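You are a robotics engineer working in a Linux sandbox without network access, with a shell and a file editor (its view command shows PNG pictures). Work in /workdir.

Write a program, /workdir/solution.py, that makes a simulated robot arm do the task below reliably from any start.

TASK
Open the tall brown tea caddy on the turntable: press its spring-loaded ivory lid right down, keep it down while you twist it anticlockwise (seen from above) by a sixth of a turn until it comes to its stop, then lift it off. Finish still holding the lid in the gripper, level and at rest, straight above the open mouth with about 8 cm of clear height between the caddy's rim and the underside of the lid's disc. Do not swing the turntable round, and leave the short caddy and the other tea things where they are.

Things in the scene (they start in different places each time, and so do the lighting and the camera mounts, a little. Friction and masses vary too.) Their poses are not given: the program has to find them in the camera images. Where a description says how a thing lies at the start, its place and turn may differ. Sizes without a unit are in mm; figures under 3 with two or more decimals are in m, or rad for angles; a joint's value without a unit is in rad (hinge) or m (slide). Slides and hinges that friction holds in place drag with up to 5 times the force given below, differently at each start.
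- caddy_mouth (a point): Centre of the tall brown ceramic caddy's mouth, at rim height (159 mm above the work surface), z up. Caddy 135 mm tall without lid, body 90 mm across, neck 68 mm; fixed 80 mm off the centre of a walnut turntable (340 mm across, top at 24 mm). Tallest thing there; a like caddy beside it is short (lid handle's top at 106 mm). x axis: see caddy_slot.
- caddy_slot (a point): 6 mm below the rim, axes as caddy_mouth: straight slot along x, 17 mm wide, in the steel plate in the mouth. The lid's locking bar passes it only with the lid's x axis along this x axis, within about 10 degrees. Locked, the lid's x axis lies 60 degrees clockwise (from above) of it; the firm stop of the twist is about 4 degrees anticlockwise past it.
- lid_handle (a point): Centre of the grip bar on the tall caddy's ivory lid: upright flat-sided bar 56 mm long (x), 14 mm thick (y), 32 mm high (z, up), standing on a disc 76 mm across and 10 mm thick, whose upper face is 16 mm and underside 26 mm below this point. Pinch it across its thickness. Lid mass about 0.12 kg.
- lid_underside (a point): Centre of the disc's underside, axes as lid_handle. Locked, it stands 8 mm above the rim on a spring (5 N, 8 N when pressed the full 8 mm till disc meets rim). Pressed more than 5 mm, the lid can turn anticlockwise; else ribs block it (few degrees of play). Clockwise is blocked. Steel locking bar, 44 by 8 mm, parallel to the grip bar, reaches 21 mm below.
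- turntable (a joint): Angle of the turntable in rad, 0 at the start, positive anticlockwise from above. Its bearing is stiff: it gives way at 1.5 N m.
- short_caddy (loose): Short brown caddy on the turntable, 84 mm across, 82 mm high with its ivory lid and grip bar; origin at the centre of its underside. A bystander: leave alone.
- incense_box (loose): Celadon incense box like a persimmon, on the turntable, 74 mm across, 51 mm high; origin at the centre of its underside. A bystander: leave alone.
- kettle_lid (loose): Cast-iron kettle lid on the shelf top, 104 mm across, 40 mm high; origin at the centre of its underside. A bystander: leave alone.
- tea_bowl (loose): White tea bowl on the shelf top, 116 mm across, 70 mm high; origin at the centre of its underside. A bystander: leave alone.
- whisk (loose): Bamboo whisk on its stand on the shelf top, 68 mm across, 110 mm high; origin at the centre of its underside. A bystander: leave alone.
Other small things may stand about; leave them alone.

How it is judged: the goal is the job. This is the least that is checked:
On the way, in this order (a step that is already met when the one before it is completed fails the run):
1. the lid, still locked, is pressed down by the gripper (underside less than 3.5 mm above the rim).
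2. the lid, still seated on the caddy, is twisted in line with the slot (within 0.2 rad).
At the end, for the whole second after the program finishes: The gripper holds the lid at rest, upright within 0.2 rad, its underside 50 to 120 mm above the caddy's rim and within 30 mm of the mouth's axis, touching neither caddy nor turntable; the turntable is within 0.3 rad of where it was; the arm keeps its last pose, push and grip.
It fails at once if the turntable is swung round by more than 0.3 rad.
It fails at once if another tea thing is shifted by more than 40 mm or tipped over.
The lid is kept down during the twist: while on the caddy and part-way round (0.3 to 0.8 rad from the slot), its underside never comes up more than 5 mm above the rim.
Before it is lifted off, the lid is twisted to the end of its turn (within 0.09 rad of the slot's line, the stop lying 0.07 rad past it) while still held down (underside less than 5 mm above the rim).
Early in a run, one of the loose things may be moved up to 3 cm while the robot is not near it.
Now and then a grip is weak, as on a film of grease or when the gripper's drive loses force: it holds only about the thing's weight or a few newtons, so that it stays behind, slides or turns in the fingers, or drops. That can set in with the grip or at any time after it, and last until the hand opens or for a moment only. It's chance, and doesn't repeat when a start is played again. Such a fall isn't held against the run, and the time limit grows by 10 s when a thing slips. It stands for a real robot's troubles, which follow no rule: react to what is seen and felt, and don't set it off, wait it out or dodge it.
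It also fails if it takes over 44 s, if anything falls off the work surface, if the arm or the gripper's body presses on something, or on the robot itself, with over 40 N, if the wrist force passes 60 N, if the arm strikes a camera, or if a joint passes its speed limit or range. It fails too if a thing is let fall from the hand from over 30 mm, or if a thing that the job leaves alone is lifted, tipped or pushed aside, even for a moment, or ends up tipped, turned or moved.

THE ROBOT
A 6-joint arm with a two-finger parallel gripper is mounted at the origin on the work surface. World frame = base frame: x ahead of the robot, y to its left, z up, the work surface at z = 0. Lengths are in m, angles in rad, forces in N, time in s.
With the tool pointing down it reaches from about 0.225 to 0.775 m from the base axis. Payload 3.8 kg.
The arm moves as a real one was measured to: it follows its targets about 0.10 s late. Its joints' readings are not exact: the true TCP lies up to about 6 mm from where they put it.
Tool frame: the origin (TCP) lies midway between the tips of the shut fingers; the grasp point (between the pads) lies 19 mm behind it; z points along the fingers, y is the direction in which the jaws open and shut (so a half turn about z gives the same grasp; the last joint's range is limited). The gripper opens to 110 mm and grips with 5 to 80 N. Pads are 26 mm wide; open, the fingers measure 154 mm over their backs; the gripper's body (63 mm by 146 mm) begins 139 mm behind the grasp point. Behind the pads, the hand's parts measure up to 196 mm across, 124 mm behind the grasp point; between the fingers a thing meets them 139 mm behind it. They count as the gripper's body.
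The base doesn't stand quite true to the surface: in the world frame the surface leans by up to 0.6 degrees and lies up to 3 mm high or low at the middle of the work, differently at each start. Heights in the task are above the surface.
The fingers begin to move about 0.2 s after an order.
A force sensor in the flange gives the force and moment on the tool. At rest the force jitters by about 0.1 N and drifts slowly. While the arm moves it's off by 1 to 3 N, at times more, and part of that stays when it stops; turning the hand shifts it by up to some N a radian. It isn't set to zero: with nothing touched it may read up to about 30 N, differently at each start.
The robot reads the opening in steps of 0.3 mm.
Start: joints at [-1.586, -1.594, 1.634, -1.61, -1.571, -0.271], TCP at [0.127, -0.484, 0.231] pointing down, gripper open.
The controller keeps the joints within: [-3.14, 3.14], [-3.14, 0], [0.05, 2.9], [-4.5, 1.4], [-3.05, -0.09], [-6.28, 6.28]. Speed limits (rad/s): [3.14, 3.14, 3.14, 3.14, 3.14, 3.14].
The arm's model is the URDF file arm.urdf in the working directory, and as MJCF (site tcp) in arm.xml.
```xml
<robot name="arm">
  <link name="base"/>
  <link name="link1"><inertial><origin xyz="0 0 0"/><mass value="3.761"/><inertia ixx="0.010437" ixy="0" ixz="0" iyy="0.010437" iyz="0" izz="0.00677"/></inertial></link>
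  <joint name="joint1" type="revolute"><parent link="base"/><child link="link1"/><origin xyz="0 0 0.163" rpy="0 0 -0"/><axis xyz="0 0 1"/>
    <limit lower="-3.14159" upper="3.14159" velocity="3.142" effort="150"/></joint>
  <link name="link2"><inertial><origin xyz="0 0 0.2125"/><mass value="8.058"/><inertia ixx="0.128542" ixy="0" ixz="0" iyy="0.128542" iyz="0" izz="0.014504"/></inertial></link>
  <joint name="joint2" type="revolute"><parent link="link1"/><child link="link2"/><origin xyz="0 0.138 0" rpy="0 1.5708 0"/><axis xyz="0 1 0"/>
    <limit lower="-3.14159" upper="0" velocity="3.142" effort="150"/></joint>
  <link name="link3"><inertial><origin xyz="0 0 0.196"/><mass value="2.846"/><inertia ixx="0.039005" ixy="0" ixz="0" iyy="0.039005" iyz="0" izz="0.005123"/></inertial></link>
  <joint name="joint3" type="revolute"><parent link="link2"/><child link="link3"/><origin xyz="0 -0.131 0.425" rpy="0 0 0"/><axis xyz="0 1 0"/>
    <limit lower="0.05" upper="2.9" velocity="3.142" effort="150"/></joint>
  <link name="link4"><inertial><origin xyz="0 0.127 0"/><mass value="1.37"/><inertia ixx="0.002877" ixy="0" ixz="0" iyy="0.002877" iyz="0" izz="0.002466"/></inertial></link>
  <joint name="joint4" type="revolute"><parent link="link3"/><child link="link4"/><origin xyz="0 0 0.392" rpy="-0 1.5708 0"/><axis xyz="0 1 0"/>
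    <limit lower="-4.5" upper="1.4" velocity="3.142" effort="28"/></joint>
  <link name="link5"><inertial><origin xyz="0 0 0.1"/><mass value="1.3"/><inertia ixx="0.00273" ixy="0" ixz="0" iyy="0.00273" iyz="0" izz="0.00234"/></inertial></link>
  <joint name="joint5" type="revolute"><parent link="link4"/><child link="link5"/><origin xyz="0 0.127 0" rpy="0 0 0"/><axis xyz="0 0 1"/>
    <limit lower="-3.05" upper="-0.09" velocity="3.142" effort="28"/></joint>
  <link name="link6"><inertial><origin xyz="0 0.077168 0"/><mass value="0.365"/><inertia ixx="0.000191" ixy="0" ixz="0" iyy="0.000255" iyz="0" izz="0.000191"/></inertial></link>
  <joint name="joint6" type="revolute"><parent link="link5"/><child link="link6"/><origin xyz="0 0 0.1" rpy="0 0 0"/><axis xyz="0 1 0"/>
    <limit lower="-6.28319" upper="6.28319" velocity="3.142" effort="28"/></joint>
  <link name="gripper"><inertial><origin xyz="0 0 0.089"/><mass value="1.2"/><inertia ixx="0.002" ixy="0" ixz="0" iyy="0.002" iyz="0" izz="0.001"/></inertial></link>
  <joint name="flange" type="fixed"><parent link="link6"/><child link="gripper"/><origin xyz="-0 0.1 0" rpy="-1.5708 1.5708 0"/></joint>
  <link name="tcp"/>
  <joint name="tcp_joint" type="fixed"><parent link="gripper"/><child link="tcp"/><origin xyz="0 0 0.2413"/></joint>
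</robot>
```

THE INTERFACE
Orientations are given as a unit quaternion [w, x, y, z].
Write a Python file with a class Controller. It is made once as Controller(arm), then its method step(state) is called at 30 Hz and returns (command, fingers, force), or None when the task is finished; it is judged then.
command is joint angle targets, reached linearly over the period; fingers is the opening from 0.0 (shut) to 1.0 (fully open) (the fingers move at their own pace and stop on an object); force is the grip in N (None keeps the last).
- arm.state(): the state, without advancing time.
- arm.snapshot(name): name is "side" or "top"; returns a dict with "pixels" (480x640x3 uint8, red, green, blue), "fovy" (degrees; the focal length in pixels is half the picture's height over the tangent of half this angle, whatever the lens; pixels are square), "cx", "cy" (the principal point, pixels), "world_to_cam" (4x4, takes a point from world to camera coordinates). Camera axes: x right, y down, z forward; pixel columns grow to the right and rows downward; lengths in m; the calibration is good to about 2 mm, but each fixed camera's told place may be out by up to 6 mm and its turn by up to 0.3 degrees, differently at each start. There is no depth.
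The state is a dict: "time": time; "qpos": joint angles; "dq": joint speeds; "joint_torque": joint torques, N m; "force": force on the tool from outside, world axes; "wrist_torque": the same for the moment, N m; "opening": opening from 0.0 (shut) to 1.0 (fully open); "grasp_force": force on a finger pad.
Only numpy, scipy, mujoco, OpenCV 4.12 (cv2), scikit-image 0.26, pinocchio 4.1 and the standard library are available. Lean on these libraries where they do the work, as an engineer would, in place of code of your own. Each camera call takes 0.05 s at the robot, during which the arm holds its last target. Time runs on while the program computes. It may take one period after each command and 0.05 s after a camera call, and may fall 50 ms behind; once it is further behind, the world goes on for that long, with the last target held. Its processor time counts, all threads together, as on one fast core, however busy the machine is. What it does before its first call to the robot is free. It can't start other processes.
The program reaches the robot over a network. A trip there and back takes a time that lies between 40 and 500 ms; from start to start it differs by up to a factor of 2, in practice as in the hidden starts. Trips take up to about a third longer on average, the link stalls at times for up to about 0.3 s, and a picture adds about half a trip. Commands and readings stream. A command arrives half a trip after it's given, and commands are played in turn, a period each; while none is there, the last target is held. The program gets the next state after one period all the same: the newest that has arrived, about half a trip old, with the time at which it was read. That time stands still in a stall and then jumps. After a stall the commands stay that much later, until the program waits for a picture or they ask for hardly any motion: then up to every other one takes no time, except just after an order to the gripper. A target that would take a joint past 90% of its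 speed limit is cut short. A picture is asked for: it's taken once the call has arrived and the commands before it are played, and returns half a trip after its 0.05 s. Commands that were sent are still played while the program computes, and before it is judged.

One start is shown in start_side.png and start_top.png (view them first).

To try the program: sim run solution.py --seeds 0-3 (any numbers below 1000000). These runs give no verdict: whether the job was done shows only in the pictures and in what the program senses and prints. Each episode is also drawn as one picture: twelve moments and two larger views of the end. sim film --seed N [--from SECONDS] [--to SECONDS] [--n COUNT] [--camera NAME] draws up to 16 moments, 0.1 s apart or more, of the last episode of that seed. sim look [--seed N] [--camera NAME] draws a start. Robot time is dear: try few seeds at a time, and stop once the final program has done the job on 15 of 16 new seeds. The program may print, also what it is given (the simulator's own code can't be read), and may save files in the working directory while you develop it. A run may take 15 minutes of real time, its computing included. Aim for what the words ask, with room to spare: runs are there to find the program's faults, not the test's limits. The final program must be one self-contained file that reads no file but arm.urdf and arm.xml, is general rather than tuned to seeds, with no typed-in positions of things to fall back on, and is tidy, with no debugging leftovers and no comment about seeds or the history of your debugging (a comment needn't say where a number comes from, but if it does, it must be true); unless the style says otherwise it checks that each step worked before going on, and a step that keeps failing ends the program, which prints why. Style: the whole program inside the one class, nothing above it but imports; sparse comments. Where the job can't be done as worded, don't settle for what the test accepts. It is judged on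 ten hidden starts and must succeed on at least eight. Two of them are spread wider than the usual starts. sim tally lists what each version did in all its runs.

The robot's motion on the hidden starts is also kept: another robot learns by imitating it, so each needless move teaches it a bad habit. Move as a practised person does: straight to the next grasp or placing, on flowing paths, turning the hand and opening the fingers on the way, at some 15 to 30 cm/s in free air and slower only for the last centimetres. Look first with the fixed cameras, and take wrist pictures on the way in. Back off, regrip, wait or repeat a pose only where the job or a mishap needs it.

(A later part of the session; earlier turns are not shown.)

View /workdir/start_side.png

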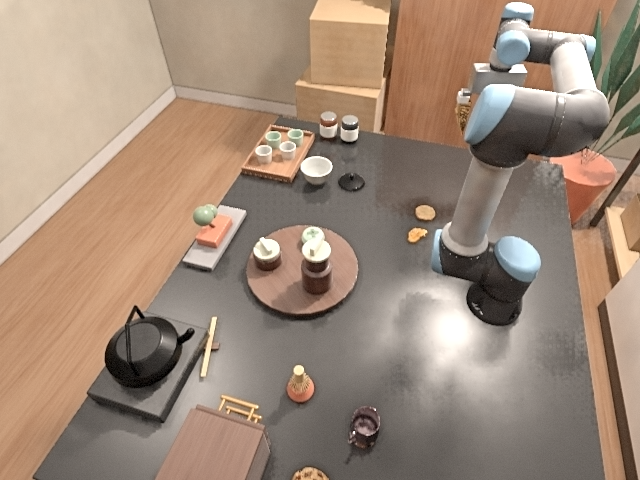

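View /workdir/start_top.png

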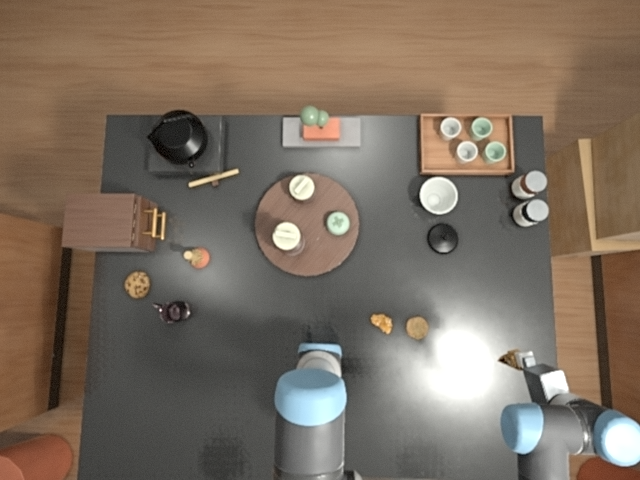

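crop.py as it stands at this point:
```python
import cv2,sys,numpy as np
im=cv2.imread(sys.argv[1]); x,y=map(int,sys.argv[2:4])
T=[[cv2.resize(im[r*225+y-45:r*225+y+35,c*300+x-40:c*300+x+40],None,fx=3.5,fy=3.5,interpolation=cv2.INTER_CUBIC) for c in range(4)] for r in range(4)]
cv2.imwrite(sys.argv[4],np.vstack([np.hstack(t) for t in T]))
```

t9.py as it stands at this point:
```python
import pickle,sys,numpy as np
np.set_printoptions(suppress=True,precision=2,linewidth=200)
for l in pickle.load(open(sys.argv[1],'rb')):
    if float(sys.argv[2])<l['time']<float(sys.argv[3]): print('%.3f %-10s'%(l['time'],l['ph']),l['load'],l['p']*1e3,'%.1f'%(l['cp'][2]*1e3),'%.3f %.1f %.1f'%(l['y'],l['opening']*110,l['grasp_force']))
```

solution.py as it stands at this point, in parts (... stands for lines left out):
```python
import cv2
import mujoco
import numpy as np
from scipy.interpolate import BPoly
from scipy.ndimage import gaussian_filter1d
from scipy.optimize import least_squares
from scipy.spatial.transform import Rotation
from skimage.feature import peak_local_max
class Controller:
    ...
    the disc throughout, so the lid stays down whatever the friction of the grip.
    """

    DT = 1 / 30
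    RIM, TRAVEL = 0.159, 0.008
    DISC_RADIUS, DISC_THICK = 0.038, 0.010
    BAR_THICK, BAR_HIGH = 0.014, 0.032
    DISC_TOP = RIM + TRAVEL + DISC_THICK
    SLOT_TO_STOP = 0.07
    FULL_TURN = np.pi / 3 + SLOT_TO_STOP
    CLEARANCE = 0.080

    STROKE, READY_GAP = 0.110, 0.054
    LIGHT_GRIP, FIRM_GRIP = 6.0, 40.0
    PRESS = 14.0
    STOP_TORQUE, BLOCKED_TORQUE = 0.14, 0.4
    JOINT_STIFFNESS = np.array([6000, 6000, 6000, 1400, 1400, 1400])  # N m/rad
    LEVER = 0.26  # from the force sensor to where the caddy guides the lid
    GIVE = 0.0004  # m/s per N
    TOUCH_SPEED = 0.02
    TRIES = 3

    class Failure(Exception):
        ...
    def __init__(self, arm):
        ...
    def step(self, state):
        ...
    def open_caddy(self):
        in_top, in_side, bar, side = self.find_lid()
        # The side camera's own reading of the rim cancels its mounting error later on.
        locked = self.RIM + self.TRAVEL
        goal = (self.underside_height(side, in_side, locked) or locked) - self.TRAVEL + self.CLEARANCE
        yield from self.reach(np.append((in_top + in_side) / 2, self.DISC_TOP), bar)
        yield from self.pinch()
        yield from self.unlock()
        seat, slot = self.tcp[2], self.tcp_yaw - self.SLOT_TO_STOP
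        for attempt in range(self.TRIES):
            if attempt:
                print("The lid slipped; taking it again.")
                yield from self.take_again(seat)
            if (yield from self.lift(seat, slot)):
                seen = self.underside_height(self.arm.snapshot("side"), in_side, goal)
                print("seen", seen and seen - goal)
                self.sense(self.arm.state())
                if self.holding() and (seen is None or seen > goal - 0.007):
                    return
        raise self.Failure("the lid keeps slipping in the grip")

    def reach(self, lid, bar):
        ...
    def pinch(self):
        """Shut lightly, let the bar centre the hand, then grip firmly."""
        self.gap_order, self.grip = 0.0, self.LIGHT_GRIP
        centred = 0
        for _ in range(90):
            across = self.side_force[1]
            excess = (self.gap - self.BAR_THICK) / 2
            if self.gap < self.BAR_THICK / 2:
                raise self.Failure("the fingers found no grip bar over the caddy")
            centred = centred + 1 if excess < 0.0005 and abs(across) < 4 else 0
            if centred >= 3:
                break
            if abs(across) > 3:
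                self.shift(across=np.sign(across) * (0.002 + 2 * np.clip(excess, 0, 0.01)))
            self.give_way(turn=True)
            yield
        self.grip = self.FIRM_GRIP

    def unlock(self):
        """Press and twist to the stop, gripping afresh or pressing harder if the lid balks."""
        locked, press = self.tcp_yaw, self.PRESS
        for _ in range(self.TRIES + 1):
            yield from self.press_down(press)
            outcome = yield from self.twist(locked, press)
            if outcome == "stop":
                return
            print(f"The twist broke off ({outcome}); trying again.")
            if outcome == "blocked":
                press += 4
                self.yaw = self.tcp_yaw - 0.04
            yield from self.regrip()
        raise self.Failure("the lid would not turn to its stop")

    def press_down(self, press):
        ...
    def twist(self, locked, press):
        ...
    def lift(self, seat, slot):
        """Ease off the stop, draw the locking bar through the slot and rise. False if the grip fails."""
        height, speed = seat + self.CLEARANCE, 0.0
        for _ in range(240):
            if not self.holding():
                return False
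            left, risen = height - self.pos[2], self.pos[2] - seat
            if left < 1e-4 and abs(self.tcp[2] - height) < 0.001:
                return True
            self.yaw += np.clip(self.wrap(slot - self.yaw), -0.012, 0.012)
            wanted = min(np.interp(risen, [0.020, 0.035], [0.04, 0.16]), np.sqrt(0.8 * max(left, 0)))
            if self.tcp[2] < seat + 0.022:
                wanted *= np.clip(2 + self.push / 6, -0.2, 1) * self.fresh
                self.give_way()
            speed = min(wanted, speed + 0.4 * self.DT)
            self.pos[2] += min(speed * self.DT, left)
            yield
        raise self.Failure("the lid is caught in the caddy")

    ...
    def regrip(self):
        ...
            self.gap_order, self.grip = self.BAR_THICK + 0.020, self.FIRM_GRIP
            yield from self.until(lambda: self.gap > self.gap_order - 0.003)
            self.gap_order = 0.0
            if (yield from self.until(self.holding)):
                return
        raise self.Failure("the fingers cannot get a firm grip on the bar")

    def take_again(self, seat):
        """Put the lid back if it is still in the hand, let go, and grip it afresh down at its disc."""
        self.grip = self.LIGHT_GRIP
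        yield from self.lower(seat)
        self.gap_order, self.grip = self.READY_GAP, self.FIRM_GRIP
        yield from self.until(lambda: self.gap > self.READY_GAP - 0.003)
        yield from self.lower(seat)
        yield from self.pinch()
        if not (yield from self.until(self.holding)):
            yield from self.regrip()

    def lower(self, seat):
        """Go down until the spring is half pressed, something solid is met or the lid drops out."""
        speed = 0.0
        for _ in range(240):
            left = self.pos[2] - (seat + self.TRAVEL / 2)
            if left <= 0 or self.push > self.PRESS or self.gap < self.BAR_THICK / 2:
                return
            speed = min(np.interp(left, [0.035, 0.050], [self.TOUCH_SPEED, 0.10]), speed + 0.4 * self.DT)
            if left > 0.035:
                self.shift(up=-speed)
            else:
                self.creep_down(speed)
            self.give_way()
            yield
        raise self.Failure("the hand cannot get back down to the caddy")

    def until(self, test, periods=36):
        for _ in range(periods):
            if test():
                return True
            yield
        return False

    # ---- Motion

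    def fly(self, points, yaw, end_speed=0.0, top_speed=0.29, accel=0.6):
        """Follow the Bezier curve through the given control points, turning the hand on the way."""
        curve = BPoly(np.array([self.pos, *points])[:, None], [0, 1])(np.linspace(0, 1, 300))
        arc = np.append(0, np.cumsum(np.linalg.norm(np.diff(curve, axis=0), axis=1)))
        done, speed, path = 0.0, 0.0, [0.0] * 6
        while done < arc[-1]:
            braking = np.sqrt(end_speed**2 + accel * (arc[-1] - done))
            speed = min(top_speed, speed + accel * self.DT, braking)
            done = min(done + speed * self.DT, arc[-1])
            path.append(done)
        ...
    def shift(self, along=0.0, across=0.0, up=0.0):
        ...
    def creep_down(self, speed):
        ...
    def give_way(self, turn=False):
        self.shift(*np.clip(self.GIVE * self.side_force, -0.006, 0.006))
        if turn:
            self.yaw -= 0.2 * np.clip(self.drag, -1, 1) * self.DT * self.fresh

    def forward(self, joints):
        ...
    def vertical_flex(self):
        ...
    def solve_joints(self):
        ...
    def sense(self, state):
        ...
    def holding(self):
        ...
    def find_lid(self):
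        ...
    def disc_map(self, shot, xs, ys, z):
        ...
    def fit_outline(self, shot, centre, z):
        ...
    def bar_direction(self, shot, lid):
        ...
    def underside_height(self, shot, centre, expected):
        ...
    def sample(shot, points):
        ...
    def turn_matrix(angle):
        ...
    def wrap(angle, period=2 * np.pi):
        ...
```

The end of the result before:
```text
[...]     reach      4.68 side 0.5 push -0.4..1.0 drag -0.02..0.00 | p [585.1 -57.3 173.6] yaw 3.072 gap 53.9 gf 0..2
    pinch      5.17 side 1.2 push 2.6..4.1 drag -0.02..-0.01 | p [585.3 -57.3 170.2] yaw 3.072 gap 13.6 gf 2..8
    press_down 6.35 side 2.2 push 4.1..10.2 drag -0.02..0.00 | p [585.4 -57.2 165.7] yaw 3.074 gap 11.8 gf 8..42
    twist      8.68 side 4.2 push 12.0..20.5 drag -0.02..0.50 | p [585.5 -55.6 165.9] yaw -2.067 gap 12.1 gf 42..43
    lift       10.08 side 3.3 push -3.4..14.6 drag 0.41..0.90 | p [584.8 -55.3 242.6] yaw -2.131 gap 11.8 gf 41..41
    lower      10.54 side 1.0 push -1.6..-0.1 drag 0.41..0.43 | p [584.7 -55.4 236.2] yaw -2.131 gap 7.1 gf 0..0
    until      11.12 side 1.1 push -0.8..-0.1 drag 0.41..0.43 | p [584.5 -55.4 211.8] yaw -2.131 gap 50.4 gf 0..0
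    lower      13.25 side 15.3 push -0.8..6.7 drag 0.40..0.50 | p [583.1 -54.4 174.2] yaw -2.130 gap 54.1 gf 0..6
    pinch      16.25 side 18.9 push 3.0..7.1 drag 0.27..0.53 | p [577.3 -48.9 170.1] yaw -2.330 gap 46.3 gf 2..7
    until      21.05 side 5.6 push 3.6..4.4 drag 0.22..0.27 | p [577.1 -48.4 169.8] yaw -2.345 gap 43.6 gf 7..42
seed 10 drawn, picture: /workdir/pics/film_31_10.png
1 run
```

```bash
cd /workdir; sim film --seed 7 --from 9.6 --to 11.1 --n 16 --camera side; sim film --seed 10 --from 10.0 --to 11.5 --n 16 --camera side; python crop.py pics/part_2_7.png 130 110 /tmp/a.png; python crop.py pics/part_3_10.png 145 95 /tmp/b.png; python t9.py data/log_1799213775635698179.pkl 4.8 6.9 | sed -n '1~3p'; python t9.py data/log_1799213775635698179.pkl 11.2 14.7 | sed -n '1~3p';  python t9.py data/log_1799213561380282252.pkl 13.9 16.1 | sed -n '1~3p'
```

View /tmp/a.png

View /tmp/b.png

```text
picture: /workdir/pics/part_2_7.png
picture: /workdir/pics/part_3_10.png
4.817 pinch      [-0.61  1.33  4.5  -0.01] [485.33 -49.5  169.12] 168.3 0.733 53.9 2.6
4.917 pinch      [-0.61  1.26  5.19  0.  ] [485.33 -49.51 168.74] 168.3 0.733 53.9 2.7
5.008 pinch      [-0.24  2.67  5.16 -0.01] [485.24 -49.36 168.67] 168.3 0.733 37.3 2.0
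5.108 pinch      [-0.33  6.12  4.61 -0.1 ] [484.97 -49.09 168.51] 168.3 0.734 17.1 7.8
5.217 pinch      [-0.24  5.95  5.32 -0.1 ] [484.89 -49.   168.51] 168.3 0.734 17.1 7.7
5.317 pinch      [-0.25  5.77  4.98 -0.11] [484.66 -48.78 168.5 ] 168.3 0.735 16.9 7.6
5.417 pinch      [-0.31  4.83  4.08 -0.09] [484.21 -48.34 168.5 ] 168.3 0.736 16.4 7.4
5.517 pinch      [-0.49  3.89  4.22 -0.09] [483.75 -47.88 168.5 ] 168.3 0.738 16.1 7.1
5.617 pinch      [-0.4   2.88  2.97 -0.07] [483.32 -47.46 168.49] 168.3 0.740 15.6 6.8
5.717 pinch      [-0.34  2.1   2.54 -0.07] [482.95 -47.1  168.5 ] 168.3 0.742 15.4 6.6
5.817 pinch      [-0.36  1.19  2.12 -0.06] [482.71 -46.87 168.5 ] 168.3 0.743 15.1 6.6
5.908 pinch      [-0.25  0.88  2.22 -0.04] [482.63 -46.81 168.5 ] 168.3 0.745 15.1 6.5
6.017 pinch      [-0.23  0.66  2.13 -0.06] [482.58 -46.78 168.5 ] 168.3 0.746 15.1 6.5
6.108 pinch      [-0.19  0.52  2.08 -0.06] [482.56 -46.76 168.5 ] 168.3 0.747 15.1 6.5
6.208 pinch      [-0.15  0.49  1.98 -0.06] [482.53 -46.75 168.5 ] 168.3 0.748 15.1 6.4
6.308 pinch      [-0.16  0.51  1.92 -0.05] [482.5  -46.74 168.49] 168.3 0.749 15.1 6.4
6.417 pinch      [-0.12  0.4   2.05 -0.05] [482.49 -46.73 168.49] 168.3 0.750 15.1 6.4
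6.517 pinch      [-0.11  0.35  2.05 -0.06] [482.47 -46.72 168.5 ] 168.3 0.752 15.1 6.4
6.608 pinch      [-0.08  0.34  1.96 -0.05] [482.46 -46.72 168.5 ] 168.3 0.752 15.1 6.4
6.717 press_down [-0.21  0.57  1.91 -0.06] [482.44 -46.7  168.5 ] 167.8 0.754 14.9 6.5
6.808 press_down [-0.15  0.52  2.18 -0.06] [482.42 -46.69 168.49] 166.6 0.755 12.8 36.4
11.250 lower      [-2.18  0.14  7.09 -0.13] [484.97 -44.2  176.84] 173.1 1.750 13.3 6.0
11.350 lower      [-4.78 -0.63 10.31 -0.12] [485.07 -44.26 176.54] 171.1 1.750 13.3 6.0
11.450 lower      [-3.71 -1.44 10.16 -0.1 ] [485.04 -44.15 175.2 ] 169.1 1.750 13.3 6.0
11.550 until      [-2.29 -1.17 10.87 -0.11] [485.07 -44.06 174.12] 169.1 1.750 13.6 6.0
11.642 until      [-0.37 -1.01 11.   -0.14] [485.06 -44.04 172.41] 169.1 1.750 13.6 6.0
11.750 until      [ 3.33  5.22 29.76 -0.15] [485.44 -44.25 171.44] 169.1 1.750 11.8 40.1
11.842 until      [ 3.48  5.62 31.74 -0.14] [485.6  -44.32 171.42] 169.1 1.751 11.8 40.1
11.950 until      [-0.05 -0.16  7.61 -0.13] [484.8  -44.06 169.98] 169.1 1.750 31.7 2.4
12.050 pinch      [ 0.03 -0.21  4.77 -0.13] [484.68 -44.03 169.56] 169.1 1.750 51.1 2.5
12.142 pinch      [ 0.03 -0.18  5.05 -0.13] [484.69 -44.03 169.53] 169.1 1.750 53.6 2.5
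12.250 pinch      [ 0.03 -0.14  4.95 -0.12] [484.69 -44.03 169.52] 169.1 1.750 53.9 2.6
12.350 pinch      [ 0.04 -0.14  5.19 -0.14] [484.69 -44.03 169.52] 169.1 1.751 53.9 2.6
12.450 pinch      [ 0.01 -0.01  5.17 -0.13] [484.69 -44.02 169.52] 169.1 1.754 52.4 2.6
12.550 pinch      [-0.04  1.46  5.26 -0.13] [484.55 -44.05 169.46] 169.1 1.756 21.9 2.6
12.650 until      [-0.51  1.27  5.1  -0.13] [484.66 -44.07 169.5 ] 169.1 1.759 13.9 5.5
12.750 until      [-0.17 -0.24  4.84 -0.12] [484.71 -44.04 169.51] 169.1 1.761 13.9 3.1
12.850 until      [-0.11 -0.32  4.85 -0.13] [484.68 -44.05 169.52] 169.1 1.764 13.9 2.8
12.950 until      [-0.13 -0.41  4.66 -0.13] [484.65 -44.06 169.52] 169.1 1.766 13.9 2.7
13.050 until      [-0.13 -0.43  4.65 -0.12] [484.65 -44.05 169.51] 169.1 1.766 14.1 2.6
13.142 until      [-0.15 -0.41  4.64 -0.13] [484.65 -44.05 169.51] 169.1 1.766 14.1 2.6
13.250 until      [-0.13 -0.42  4.63 -0.14] [484.65 -44.05 169.51] 169.1 1.766 14.1 2.6
13.342 until      [-0.11 -0.43  4.59 -0.13] [484.65 -44.05 169.51] 169.1 1.766 14.1 2.6
13.450 until      [-0.11 -0.41  4.66 -0.12] [484.65 -44.05 169.52] 169.1 1.766 14.1 2.6
13.550 until      [-0.13 -0.44  4.56 -0.13] [484.65 -44.05 169.52] 169.1 1.766 14.1 2.6
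13.650 until      [-0.13 -0.42  4.61 -0.13] [484.64 -44.05 169.51] 169.1 1.766 14.1 2.6
13.742 until      [-0.1  -0.47  4.6  -0.13] [484.65 -44.05 169.52] 169.1 1.766 14.1 2.6
13.850 until      [-0.12 -0.46  4.71 -0.14] [484.65 -44.05 169.52] 169.1 1.766 14.1 2.6
13.950 until      [-0.14 -0.44  4.71 -0.13] [484.65 -44.05 169.52] 169.1 1.766 14.1 2.6
14.042 until      [-0.15 -0.44  4.61 -0.13] [484.65 -44.05 169.52] 169.1 1.766 14.1 2.6
14.150 until      [-0.09 -0.46  4.56 -0.14] [484.65 -44.04 169.52] 169.1 1.766 22.7 2.4
14.250 until      [-0.02 -0.39  4.59 -0.13] [484.64 -44.04 169.51] 169.1 1.766 32.5 2.4
14.350 until      [-0.03 -0.39  4.61 -0.13] [484.64 -44.04 169.51] 169.1 1.766 33.7 2.4
14.450 until      [-0.   -0.35  4.61 -0.14] [484.64 -44.04 169.51] 169.1 1.766 34.0 2.4
14.550 until      [-0.01 -0.33  4.74 -0.14] [484.6  -44.05 169.49] 169.1 1.766 14.4 3.1
14.650 lift       [-0.59  0.67  4.5  -0.14] [484.56 -44.12 169.49] 171.7 1.766 11.8 40.6
13.917 pinch      [1.04 1.13 5.02 0.01] [508.14  43.39 171.63] 171.2 2.389 51.4 2.6
14.017 pinch      [-0.07  1.14  4.88  0.02] [508.18  43.3  171.66] 171.2 2.389 23.2 2.5
14.125 until      [-0.11  1.08  4.9   0.  ] [508.17  43.33 171.67] 171.2 2.389 13.9 5.5
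14.217 until      [-0.27 -0.32  4.82  0.01] [508.17  43.37 171.7 ] 171.2 2.389 13.9 3.2
14.317 until      [-0.28 -0.37  4.63  0.01] [508.13  43.35 171.69] 171.2 2.389 13.9 2.9
14.425 until      [-0.25 -0.51  4.85  0.  ] [508.12  43.34 171.7 ] 171.2 2.389 13.9 2.8
14.517 until      [-0.26 -0.53  4.79  0.01] [508.12  43.34 171.7 ] 171.2 2.389 13.9 2.7
14.592 until      [-0.26 -0.54  4.79  0.  ] [508.12  43.34 171.7 ] 171.2 2.389 13.9 2.7
14.592 until      [-0.26 -0.54  4.79  0.  ] [508.12  43.34 171.7 ] 171.2 2.389 13.9 2.7
14.592 until      [-0.26 -0.54  4.79  0.  ] [508.12  43.34 171.7 ] 171.2 2.389 13.9 2.7
14.917 until      [-0.25 -0.52  4.75  0.01] [508.12  43.34 171.7 ] 171.2 2.389 13.9 2.7
15.025 until      [-0.24 -0.5   4.79  0.  ] [508.12  43.34 171.7 ] 171.2 2.389 13.9 2.7
15.117 until      [-0.25 -0.5   4.77  0.01] [508.11  43.34 171.69] 171.2 2.389 13.9 2.7
15.225 until      [-0.26 -0.53  4.75  0.  ] [508.12  43.34 171.69] 171.2 2.389 13.9 2.7
15.317 until      [-0.28 -0.52  4.88  0.  ] [508.11  43.33 171.69] 171.2 2.389 13.9 2.7
15.425 until      [-0.25 -0.49  4.76 -0.01] [508.12  43.34 171.69] 171.2 2.389 13.9 2.7
15.517 until      [-0.24 -0.52  4.78  0.01] [508.11  43.33 171.69] 171.2 2.389 13.9 2.7
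15.625 until      [-0.26 -0.57  4.87  0.01] [508.12  43.34 171.7 ] 171.2 2.389 18.4 2.4
15.725 until      [-0.1  -0.51  4.82  0.  ] [508.1   43.34 171.69] 171.2 2.389 32.0 2.4
15.825 until      [-0.07 -0.49  4.74 -0.01] [508.1   43.34 171.69] 171.2 2.389 33.7 2.4
15.925 until      [-0.09 -0.53  4.82  0.  ] [508.1   43.34 171.69] 171.2 2.389 34.0 2.4
16.025 until      [-0.12 -0.48  4.76 -0.01] [508.1   43.34 171.69] 171.2 2.389 29.2 2.5
```

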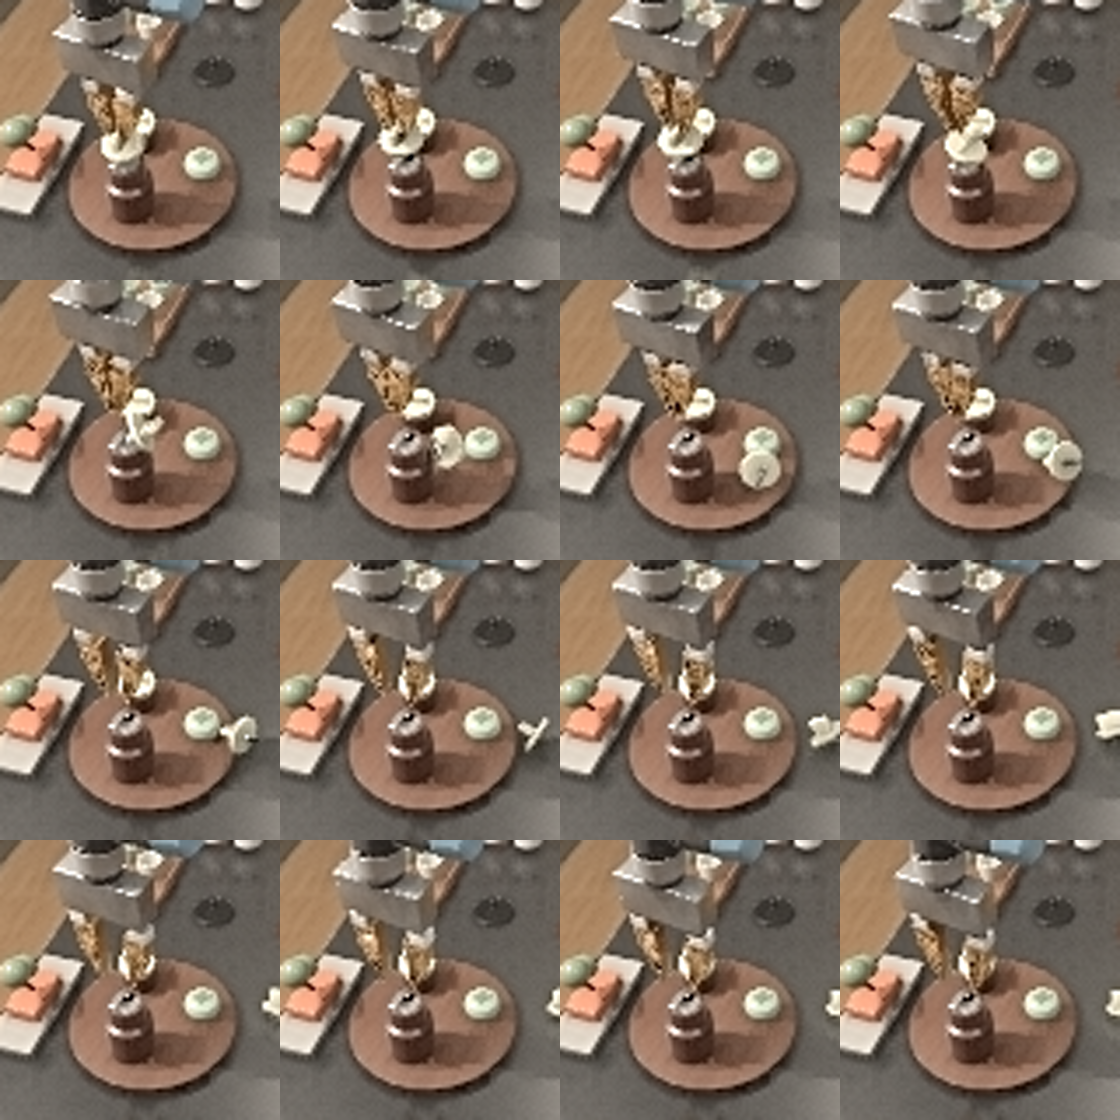

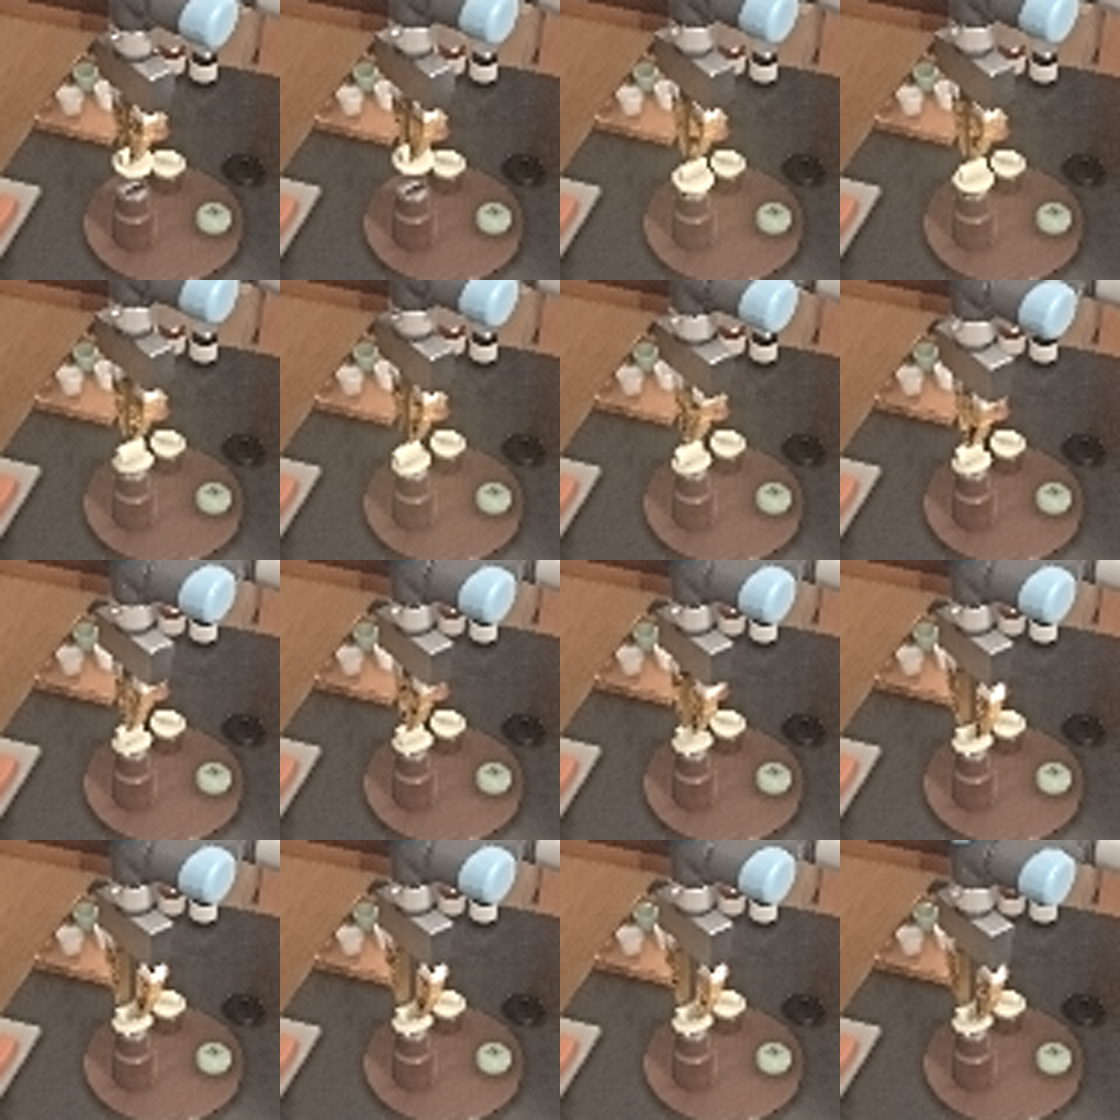

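```bash
cd /workdir; cat > t11.py <<'E'
import pickle,sys,numpy as np
for f in sys.argv[1:]:
    L=[l for l in pickle.load(open(f,'rb')) if l['ph'] in('twist','lift')][:110:3]; y0=L[0]['y']; print(f)
    for l in L: print('%.2f %-6s %.3f drag %.2f  tau6 %.2f dq %.2f across %.1f'%(l['time'],l['ph'],(l['y']-y0+1)%(2*np.pi)-1,l['load'][3],l['joint_torque'][5],l['dq'][5],l['load'][1]))
E
python t11.py data/log_1799213869374609377.pkl data/log_1799213775635698179.pkl
```

```text
data/log_1799213869374609377.pkl
6.38 twist  0.000 drag -0.02  tau6 0.01 dq 0.00 across -0.4
6.47 twist  0.000 drag -0.01  tau6 0.00 dq -0.00 across -0.8
6.58 twist  0.001 drag -0.01  tau6 -0.19 dq -0.03 across -1.0
6.68 twist  0.009 drag 0.03  tau6 -0.32 dq -0.14 across -0.2
6.78 twist  0.030 drag 0.04  tau6 -0.30 dq -0.29 across -0.4
6.88 twist  0.066 drag 0.06  tau6 -0.31 dq -0.43 across -0.6
6.94 twist  0.095 drag 0.06  tau6 -0.30 dq -0.52 across -0.7
7.08 twist  0.183 drag 0.10  tau6 -0.11 dq -0.71 across -0.9
7.17 twist  0.250 drag 0.13  tau6 -0.01 dq -0.74 across -0.9
7.28 twist  0.325 drag 0.15  tau6 0.02 dq -0.74 across -0.9
7.38 twist  0.406 drag 0.20  tau6 0.02 dq -0.74 across -1.0
7.48 twist  0.481 drag 0.22  tau6 0.03 dq -0.74 across -0.9
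7.58 twist  0.556 drag 0.25  tau6 0.01 dq -0.74 across -0.9
7.68 twist  0.631 drag 0.28  tau6 0.04 dq -0.74 across -0.9
7.78 twist  0.706 drag 0.33  tau6 0.01 dq -0.74 across -0.9
7.88 twist  0.781 drag 0.35  tau6 0.00 dq -0.74 across -0.9
7.98 twist  0.856 drag 0.38  tau6 0.02 dq -0.74 across -0.9
8.08 twist  0.929 drag 0.41  tau6 0.30 dq -0.67 across -0.8
8.18 twist  0.989 drag 0.44  tau6 0.29 dq -0.53 across -0.8
8.28 twist  1.033 drag 0.46  tau6 0.22 dq -0.42 across -0.7
8.38 twist  1.073 drag 0.47  tau6 0.16 dq -0.32 across -0.7
8.48 twist  1.101 drag 0.47  tau6 0.11 dq -0.24 across -0.6
8.57 twist  1.121 drag 0.48  tau6 -0.02 dq -0.21 across -0.5
8.68 twist  1.142 drag 0.50  tau6 -0.05 dq -0.20 across 0.3
8.78 lift   1.163 drag 0.64  tau6 -0.25 dq -0.20 across 1.7
8.88 lift   1.183 drag 0.86  tau6 0.34 dq -0.15 across 2.1
8.98 lift   1.174 drag 0.85  tau6 0.10 dq 0.25 across 3.1
9.07 lift   1.146 drag 0.55  tau6 0.03 dq 0.34 across 3.3
9.18 lift   1.108 drag 0.44  tau6 -0.17 dq 0.35 across 0.1
9.28 lift   1.084 drag 0.44  tau6 -0.42 dq 0.11 across -0.8
9.38 lift   1.080 drag 0.43  tau6 -0.10 dq 0.02 across -0.8
9.48 lift   1.079 drag 0.42  tau6 -0.02 dq 0.00 across -0.8
9.58 lift   1.078 drag 0.43  tau6 0.01 dq 0.00 across -0.8
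9.68 lift   1.078 drag 0.42  tau6 0.01 dq -0.00 across -0.8
9.78 lift   1.078 drag 0.42  tau6 -0.01 dq -0.00 across -0.8
9.88 lift   1.078 drag 0.41  tau6 -0.01 dq -0.00 across -0.8
9.98 lift   1.078 drag 0.42  tau6 -0.01 dq 0.00 across -0.8
data/log_1799213775635698179.pkl
7.32 twist  0.000 drag -0.08  tau6 0.09 dq -0.02 across 5.9
7.42 twist  0.002 drag -0.08  tau6 0.08 dq -0.01 across 7.9
7.52 twist  0.006 drag -0.07  tau6 -0.16 dq -0.08 across 5.2
7.62 twist  0.020 drag 0.01  tau6 -0.31 dq -0.21 across 1.7
7.72 twist  0.049 drag 0.02  tau6 -0.28 dq -0.36 across 0.0
7.82 twist  0.092 drag 0.02  tau6 -0.28 dq -0.51 across 0.2
7.92 twist  0.151 drag 0.01  tau6 -0.28 dq -0.65 across 0.4
8.02 twist  0.222 drag 0.01  tau6 -0.03 dq -0.73 across 0.3
8.11 twist  0.290 drag -0.01  tau6 0.01 dq -0.74 across 0.2
8.22 twist  0.371 drag 0.00  tau6 0.03 dq -0.74 across 0.1
8.32 twist  0.446 drag -0.02  tau6 0.03 dq -0.74 across -0.0
8.42 twist  0.521 drag -0.02  tau6 0.03 dq -0.74 across -0.1
8.52 twist  0.596 drag -0.02  tau6 0.04 dq -0.74 across -0.2
8.62 twist  0.671 drag -0.04  tau6 0.02 dq -0.74 across -2.2
8.71 twist  0.740 drag -0.04  tau6 -0.00 dq -0.74 across -5.4
8.82 twist  0.820 drag -0.04  tau6 0.23 dq -0.70 across -8.3
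8.91 twist  0.877 drag -0.04  tau6 0.51 dq -0.49 across -10.6
9.02 twist  0.915 drag -0.06  tau6 0.41 dq -0.20 across -10.3
9.12 twist  0.928 drag -0.07  tau6 0.01 dq -0.08 across -8.1
9.21 twist  0.935 drag -0.08  tau6 -0.22 dq -0.09 across -5.7
9.32 twist  0.953 drag -0.07  tau6 -0.33 dq -0.22 across -3.6
9.42 twist  0.983 drag -0.04  tau6 -0.31 dq -0.36 across -3.5
9.52 twist  1.023 drag 0.04  tau6 -0.10 dq -0.39 across -6.6
9.61 lift   1.056 drag 0.11  tau6 0.00 dq -0.31 across -8.6
9.72 lift   1.083 drag 0.16  tau6 -0.15 dq -0.18 across -11.9
9.82 lift   1.079 drag 0.10  tau6 0.31 dq 0.23 across -11.4
9.92 lift   1.049 drag -0.03  tau6 -0.04 dq 0.34 across -6.5
10.02 lift   1.014 drag -0.12  tau6 -0.01 dq 0.36 across -0.4
10.12 lift   0.992 drag -0.14  tau6 -0.36 dq 0.10 across 0.0
10.21 lift   0.987 drag -0.14  tau6 -0.06 dq 0.02 across -0.9
14.62 lift   1.002 drag -0.14  tau6 -0.01 dq -0.00 across 0.5
14.71 lift   0.998 drag -0.14  tau6 0.21 dq 0.13 across 0.4
14.75 lift   0.992 drag -0.14  tau6 -0.29 dq 0.11 across 0.3
14.91 lift   0.986 drag -0.13  tau6 -0.03 dq 0.01 across 0.5
15.01 lift   0.986 drag -0.13  tau6 -0.00 dq 0.00 across -0.8
15.11 lift   0.986 drag -0.13  tau6 0.01 dq -0.00 across -0.1
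15.22 lift   0.986 drag -0.14  tau6 -0.02 dq 0.00 across 0.0
```

```bash
cd /workdir; python - <<'E'
s=open('solution.py').read()
a=s.index("    def twist"); b=s.index("    def lift")
s=s[:a]+'''    def twist(self, locked, press, rubbing):
        """Turn about the lid's own axis, whose offset along the bar is learnt from the side force."""
        rate, offset, resting = 0.0, 0.0, self.drag
        for _ in range(300):
            if not self.holding():
                return "weak grip"
            turned, across = self.wrap(self.tcp_yaw - locked), self.side_force[1]
            if turned > self.FULL_TURN + 0.3:
                raise self.Failure("the twist met no stop")

            # The moment reading drifts in step with the turn, so a line through the free part is its zero.
            if 0.15 < turned < 0.9:
                rubbing.append((turned, self.drag))
            earlier = np.array([sample for sample in rubbing if sample[0] < turned - 0.1])
            if len(earlier) and np.ptp(earlier[:, 0]) > 0.15:
                resting = np.polyval(np.polyfit(*earlier.T, 1), turned)
            rise = self.drag - resting
            at_end = turned > self.FULL_TURN - 0.15
            if rise > self.BLOCKED_TORQUE:
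                return "stop" if at_end else "blocked"
            if at_end and rise - self.LOCK_ARM * abs(across) > self.STOP_TORQUE:
                return "stop"

            left = self.FULL_TURN - self.wrap(self.yaw - locked)
            wanted = np.clip(0.2 + 2.5 * left, 0.2, 0.68)
            wanted *= np.clip(1.5 - np.linalg.norm(self.side_force) / 8, 0.1, 1)
            rate = min(wanted, rate + 1.5 * self.DT)
            turn = rate * self.DT * self.fresh
            pivot = offset
            if not at_end:
                offset = np.clip(offset + 0.0015 * across * turn, -0.012, 0.012)
            elif rise > 0.05:
                # One end of the locking bar is at its stop: swing about it, which centres the lid.
                pivot += np.sign(across) * np.interp(abs(across), [2, 6], [0, 0.6 * self.LOCK_ARM])
            self.yaw += turn
            self.shift(across=pivot * rate, up=np.clip(self.GIVE / 3 * (self.push - press), -0.002, 0.002))
            self.give_way()
            yield
        raise self.Failure("the twist took too long")

'''+s[b:]
s=s.replace("locked, press = self.tcp_yaw, self.PRESS","locked, press, rubbing = self.tcp_yaw, self.PRESS, []").replace("self.twist(locked, press)","self.twist(locked, press, rubbing)")
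s=s.replace("STOP_TORQUE, BLOCKED_TORQUE = 0.14, 0.4","STOP_TORQUE, BLOCKED_TORQUE = 0.10, 0.4").replace("    DISC_TOP =","    LOCK_ARM = 0.022\n    DISC_TOP =")
s=s.replace("centred = 0\n        for _ in range(90)","self.zero[3], centred = self.raw[3], 0\n        for _ in range(75)").replace("excess < 0.0005 and","excess < 0.001 and").replace("self.yaw -= 0.2 * np","self.yaw -= 0.3 * np")
a=s.index("    def take_again"); b=s.index("    def until")
s=s[:a]+'''    def take_again(self, seat):
        """Put the lid back if it is still in the hand, let go, and grip it afresh down at its disc."""
        for _ in range(self.TRIES):
            self.grip = self.LIGHT_GRIP
            yield from self.lower(seat)
            yield from self.let_go()
            yield from self.lower(seat)
            yield from self.pinch()
            if self.gap < self.BAR_THICK + 0.004:
                if not (yield from self.until(self.holding, 15)):
                    yield from self.regrip()
                return
            # The lid lies askew with a finger beside its disc: right it by the top of its bar.
            yield from self.let_go()
            yield from self.fly([seat + [0, 0, self.TRAVEL + self.BAR_HIGH / 2]], self.yaw, top_speed=0.05)
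            yield from self.until(lambda: abs(self.tcp[2] - self.pos[2]) < 0.001)
            yield from self.pinch()
        raise self.Failure("the dropped lid lies askew and cannot be gripped")

    def let_go(self):
        self.gap_order, self.grip = self.READY_GAP, self.LIGHT_GRIP
        yield from self.until(lambda: self.gap > self.READY_GAP - 0.003)

    def lower(self, seat):
        """Go down until the spring is half pressed, something solid is met or the lid drops out."""
        speed = 0.0
        for _ in range(240):
            left = self.pos[2] - (seat[2] + self.TRAVEL / 2)
            if left <= 0 or self.push > self.PRESS or self.gap < self.BAR_THICK / 2:
                return
            speed = min(np.interp(left, [0.048, 0.060], [0.025, 0.08]), speed + 0.4 * self.DT)
            if left > 0.048:
                self.shift(up=-speed)
            else:
                self.creep_down(speed)
            if self.tcp[2] < seat[2] + 0.030:
                self.give_way()
            yield
        raise self.Failure("the hand cannot get back down to the caddy")

'''+s[b:]
s=s.replace("seat, slot = self.tcp[2], self","seat, slot = self.tcp.copy(), self")
s=s.replace("height, speed = seat + self.CLEARANCE, 0.0","height, speed = seat[2] + self.CLEARANCE, 0.0").replace("self.pos[2] - seat\n","self.pos[2] - seat[2]\n").replace('''            if self.tcp[2] < seat + 0.022:
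                wanted *= np.clip(2 + self.push / 6, -0.2, 1) * self.fresh
                self.give_way()
''','''            if self.tcp[2] < seat[2] + 0.022:
                wanted *= np.clip(2 + self.push / 6, -0.2, 1) * self.fresh
                self.give_way()
            else:
                self.pos[:2] += 0.15 * (seat[:2] - self.pos[:2])
''')
open('solution.py','w').write(s)
E
cat solution.py wrap.py > dev.py; sim run dev.py --seeds 11-14;  sim run dev.py --seeds 8; python plot.py
```

View /tmp/p.png

```text
seed 11: ran (12.7 s)
  peaks (forces smoothed over 0.04 s; joint_speed as a share of its limit): {'wrist_N': 19.49, 'joint_speed': 0.22}
  printed:
    lid [0.06 0.76 0.12] [ 0.6666 -0.0551] [ 0.6793 -0.055 ] 2.304 134.3
       edge 0.68
       edge 0.57
    seen -0.0009999999999999731
    Done: the lid is held above the open caddy.
    data/log_1799214037325660795.pkl
    fly 0.00-3.48
    reach      5.15 side 0.0 push -0.2..0.3 drag -0.00..-0.00 | p [673.  -55.1 171.2] yaw 2.304 gap 53.9 gf 0..2
    pinch      6.08 side 4.6 push 3.9..5.7 drag -0.06..0.00 | p [673.7 -54.6 166.4] yaw 2.307 gap 13.6 gf 2..8
    press_down 6.74 side 3.4 push 5.2..9.8 drag -0.05..-0.01 | p [674.7 -53.9 163.3] yaw 2.316 gap 11.8 gf 8..41
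    twist      9.72 side 11.3 push 11.5..19.1 drag -0.02..0.33 | p [673.5 -50.3 163.1] yaw -2.799 gap 12.1 gf 41..42
    lift       11.18 side 4.6 push -2.8..12.8 drag 0.04..0.69 | p [673.6 -50.3 241.6] yaw -2.865 gap 11.8 gf 41..41
seed 12: ran (11.77 s)
  peaks (forces smoothed over 0.04 s; joint_speed as a share of its limit): {'wrist_N': 19.44, 'joint_speed': 0.24}
  printed:
    lid [-0.25  0.7  -0.33] [0.522  0.0498] [0.5229 0.049 ] 0.07 67.8
       edge 0.74
       edge 0.59
    seen 0.011000000000000038
    Done: the lid is held above the open caddy.
    data/log_1799214037646446844.pkl
    fly 0.00-3.39
    reach      4.83 side 0.1 push 0.1..0.2 drag -0.03..-0.01 | p [522.5  49.4 174.5] yaw -3.072 gap 53.9 gf 0..1
    pinch      5.33 side 2.5 push 2.6..5.3 drag -0.02..0.02 | p [522.7  49.5 170.8] yaw -3.072 gap 13.6 gf 2..8
    press_down 6.09 side 4.1 push 5.0..7.5 drag -0.05..-0.01 | p [522.7  50.2 166.5] yaw -3.067 gap 12.1 gf 8..41
    twist      8.93 side 9.8 push 11.0..19.3 drag -0.24..0.03 | p [519.3  51.4 166.2] yaw -1.874 gap 11.8 gf 41..42
    lift       10.29 side 4.9 push -2.3..11.5 drag -0.31..0.13 | p [519.2  51.4 244.2] yaw -1.940 gap 11.8 gf 41..41
seed 13: ran (12.11 s)
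  peaks (forces smoothed over 0.04 s; joint_speed as a share of its limit): {'wrist_N': 22.75, 'joint_speed': 0.52}
  printed:
    lid [-0.19  0.81  0.25] [0.4826 0.1889] [0.4751 0.1853] 0.593 29.1
       edge 0.73
       edge 0.58
    seen 0.0020000000000000295
    Done: the lid is held above the open caddy.
    data/log_1799214037473504210.pkl
    fly 0.00-3.72
    reach      5.03 side 0.0 push 0.2..0.2 drag -0.00..0.00 | p [478.9 187.1 174.2] yaw 0.593 gap 53.9 gf 0..1
    pinch      5.49 side 2.0 push 3.0..5.0 drag -0.01..0.00 | p [478.8 187.5 170.7] yaw 0.594 gap 13.6 gf 2..8
    press_down 6.29 side 5.4 push 4.6..10.9 drag -0.04..-0.01 | p [478.5 188.1 165.9] yaw 0.599 gap 12.1 gf 8..42
    twist      9.15 side 10.8 push 11.3..22.4 drag -0.37..0.04 | p [476.  189.6 165.9] yaw 1.791 gap 12.1 gf 42..43
    lift       10.58 side 5.3 push -2.8..14.3 drag -0.46..-0.09 | p [475.8 189.6 244.1] yaw 1.722 gap 11.8 gf 41..41
seed 14: ran (11.19 s)
  peaks (forces smoothed over 0.04 s; joint_speed as a share of its limit): {'wrist_N': 21.68, 'joint_speed': 0.36}
  printed:
    lid [-0.2   0.78  0.09] [ 5.564e-01 -3.000e-04] [ 0.5623 -0.0067] 1.204 22.5
       edge 0.75
       edge 0.59
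    seen 0.004000000000000031
    Done: the lid is held above the open caddy.
    data/log_1799214036109434375.pkl
    fly 0.00-3.33
    reach      4.72 side 0.3 push 0.2..0.9 drag 0.00..0.01 | p [559.4  -3.5 173.1] yaw 1.204 gap 53.9 gf 0..2
    pinch      5.22 side 3.5 push 2.9..4.9 drag -0.04..0.01 | p [559.   -3.4 169.2] yaw 1.204 gap 13.6 gf 2..8
    press_down 5.79 side 6.2 push 2.6..7.1 drag -0.09..-0.03 | p [558.4  -3.  165.5] yaw 1.211 gap 12.1 gf 8..41
    twist      8.29 side 10.0 push 10.5..19.2 drag -0.09..0.08 | p [557.5  -2.4 165.2] yaw 2.363 gap 12.1 gf 41..42
    lift       9.69 side 3.6 push -3.3..13.8 drag -0.13..0.49 | p [557.5  -2.3 243.6] yaw 2.300 gap 11.8 gf 41..41
seed 11 drawn, picture: /workdir/pics/film_35_11.png
seed 12 drawn, picture: /workdir/pics/film_35_12.png
seed 13 drawn, picture: /workdir/pics/film_35_13.png
seed 14 drawn, picture: /workdir/pics/film_35_14.png
4 run
seed 8: ran (12.09 s)
  peaks (forces smoothed over 0.04 s; joint_speed as a share of its limit): {'wrist_N': 21.36, 'joint_speed': 0.5}
  printed:
    lid [-0.09  0.74  0.05] [ 0.4872 -0.0464] [ 0.4832 -0.0526] 0.733 61.8
       edge 0.68
       edge 0.59
    seen 0.0020000000000000295
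    Done: the lid is held above the open caddy.
    data/log_1799214059436496069.pkl
    fly 0.00-3.04
    reach      4.62 side 0.8 push -0.1..1.9 drag -0.00..0.00 | p [485.3 -49.5 172.6] yaw 0.733 gap 53.9 gf 0..2
    pinch      5.58 side 6.1 push 3.5..5.4 drag -0.10..0.01 | p [483.5 -47.6 168.5] yaw 0.742 gap 15.9 gf 2..7
    press_down 6.15 side 10.8 push 2.6..7.8 drag -0.17..-0.06 | p [481.9 -46.  165.3] yaw 0.760 gap 12.3 gf 7..41
    twist      9.21 side 10.8 push 11.0..20.7 drag -0.10..0.14 | p [486.3 -42.9 165.2] yaw 1.896 gap 12.1 gf 41..41
    lift       10.62 side 3.1 push -2.3..14.6 drag -0.15..0.47 | p [486.4 -42.9 244. ] yaw 1.832 gap 12.1 gf 41..41
seed 8 drawn, picture: /workdir/pics/film_36_8.png
1 run
```

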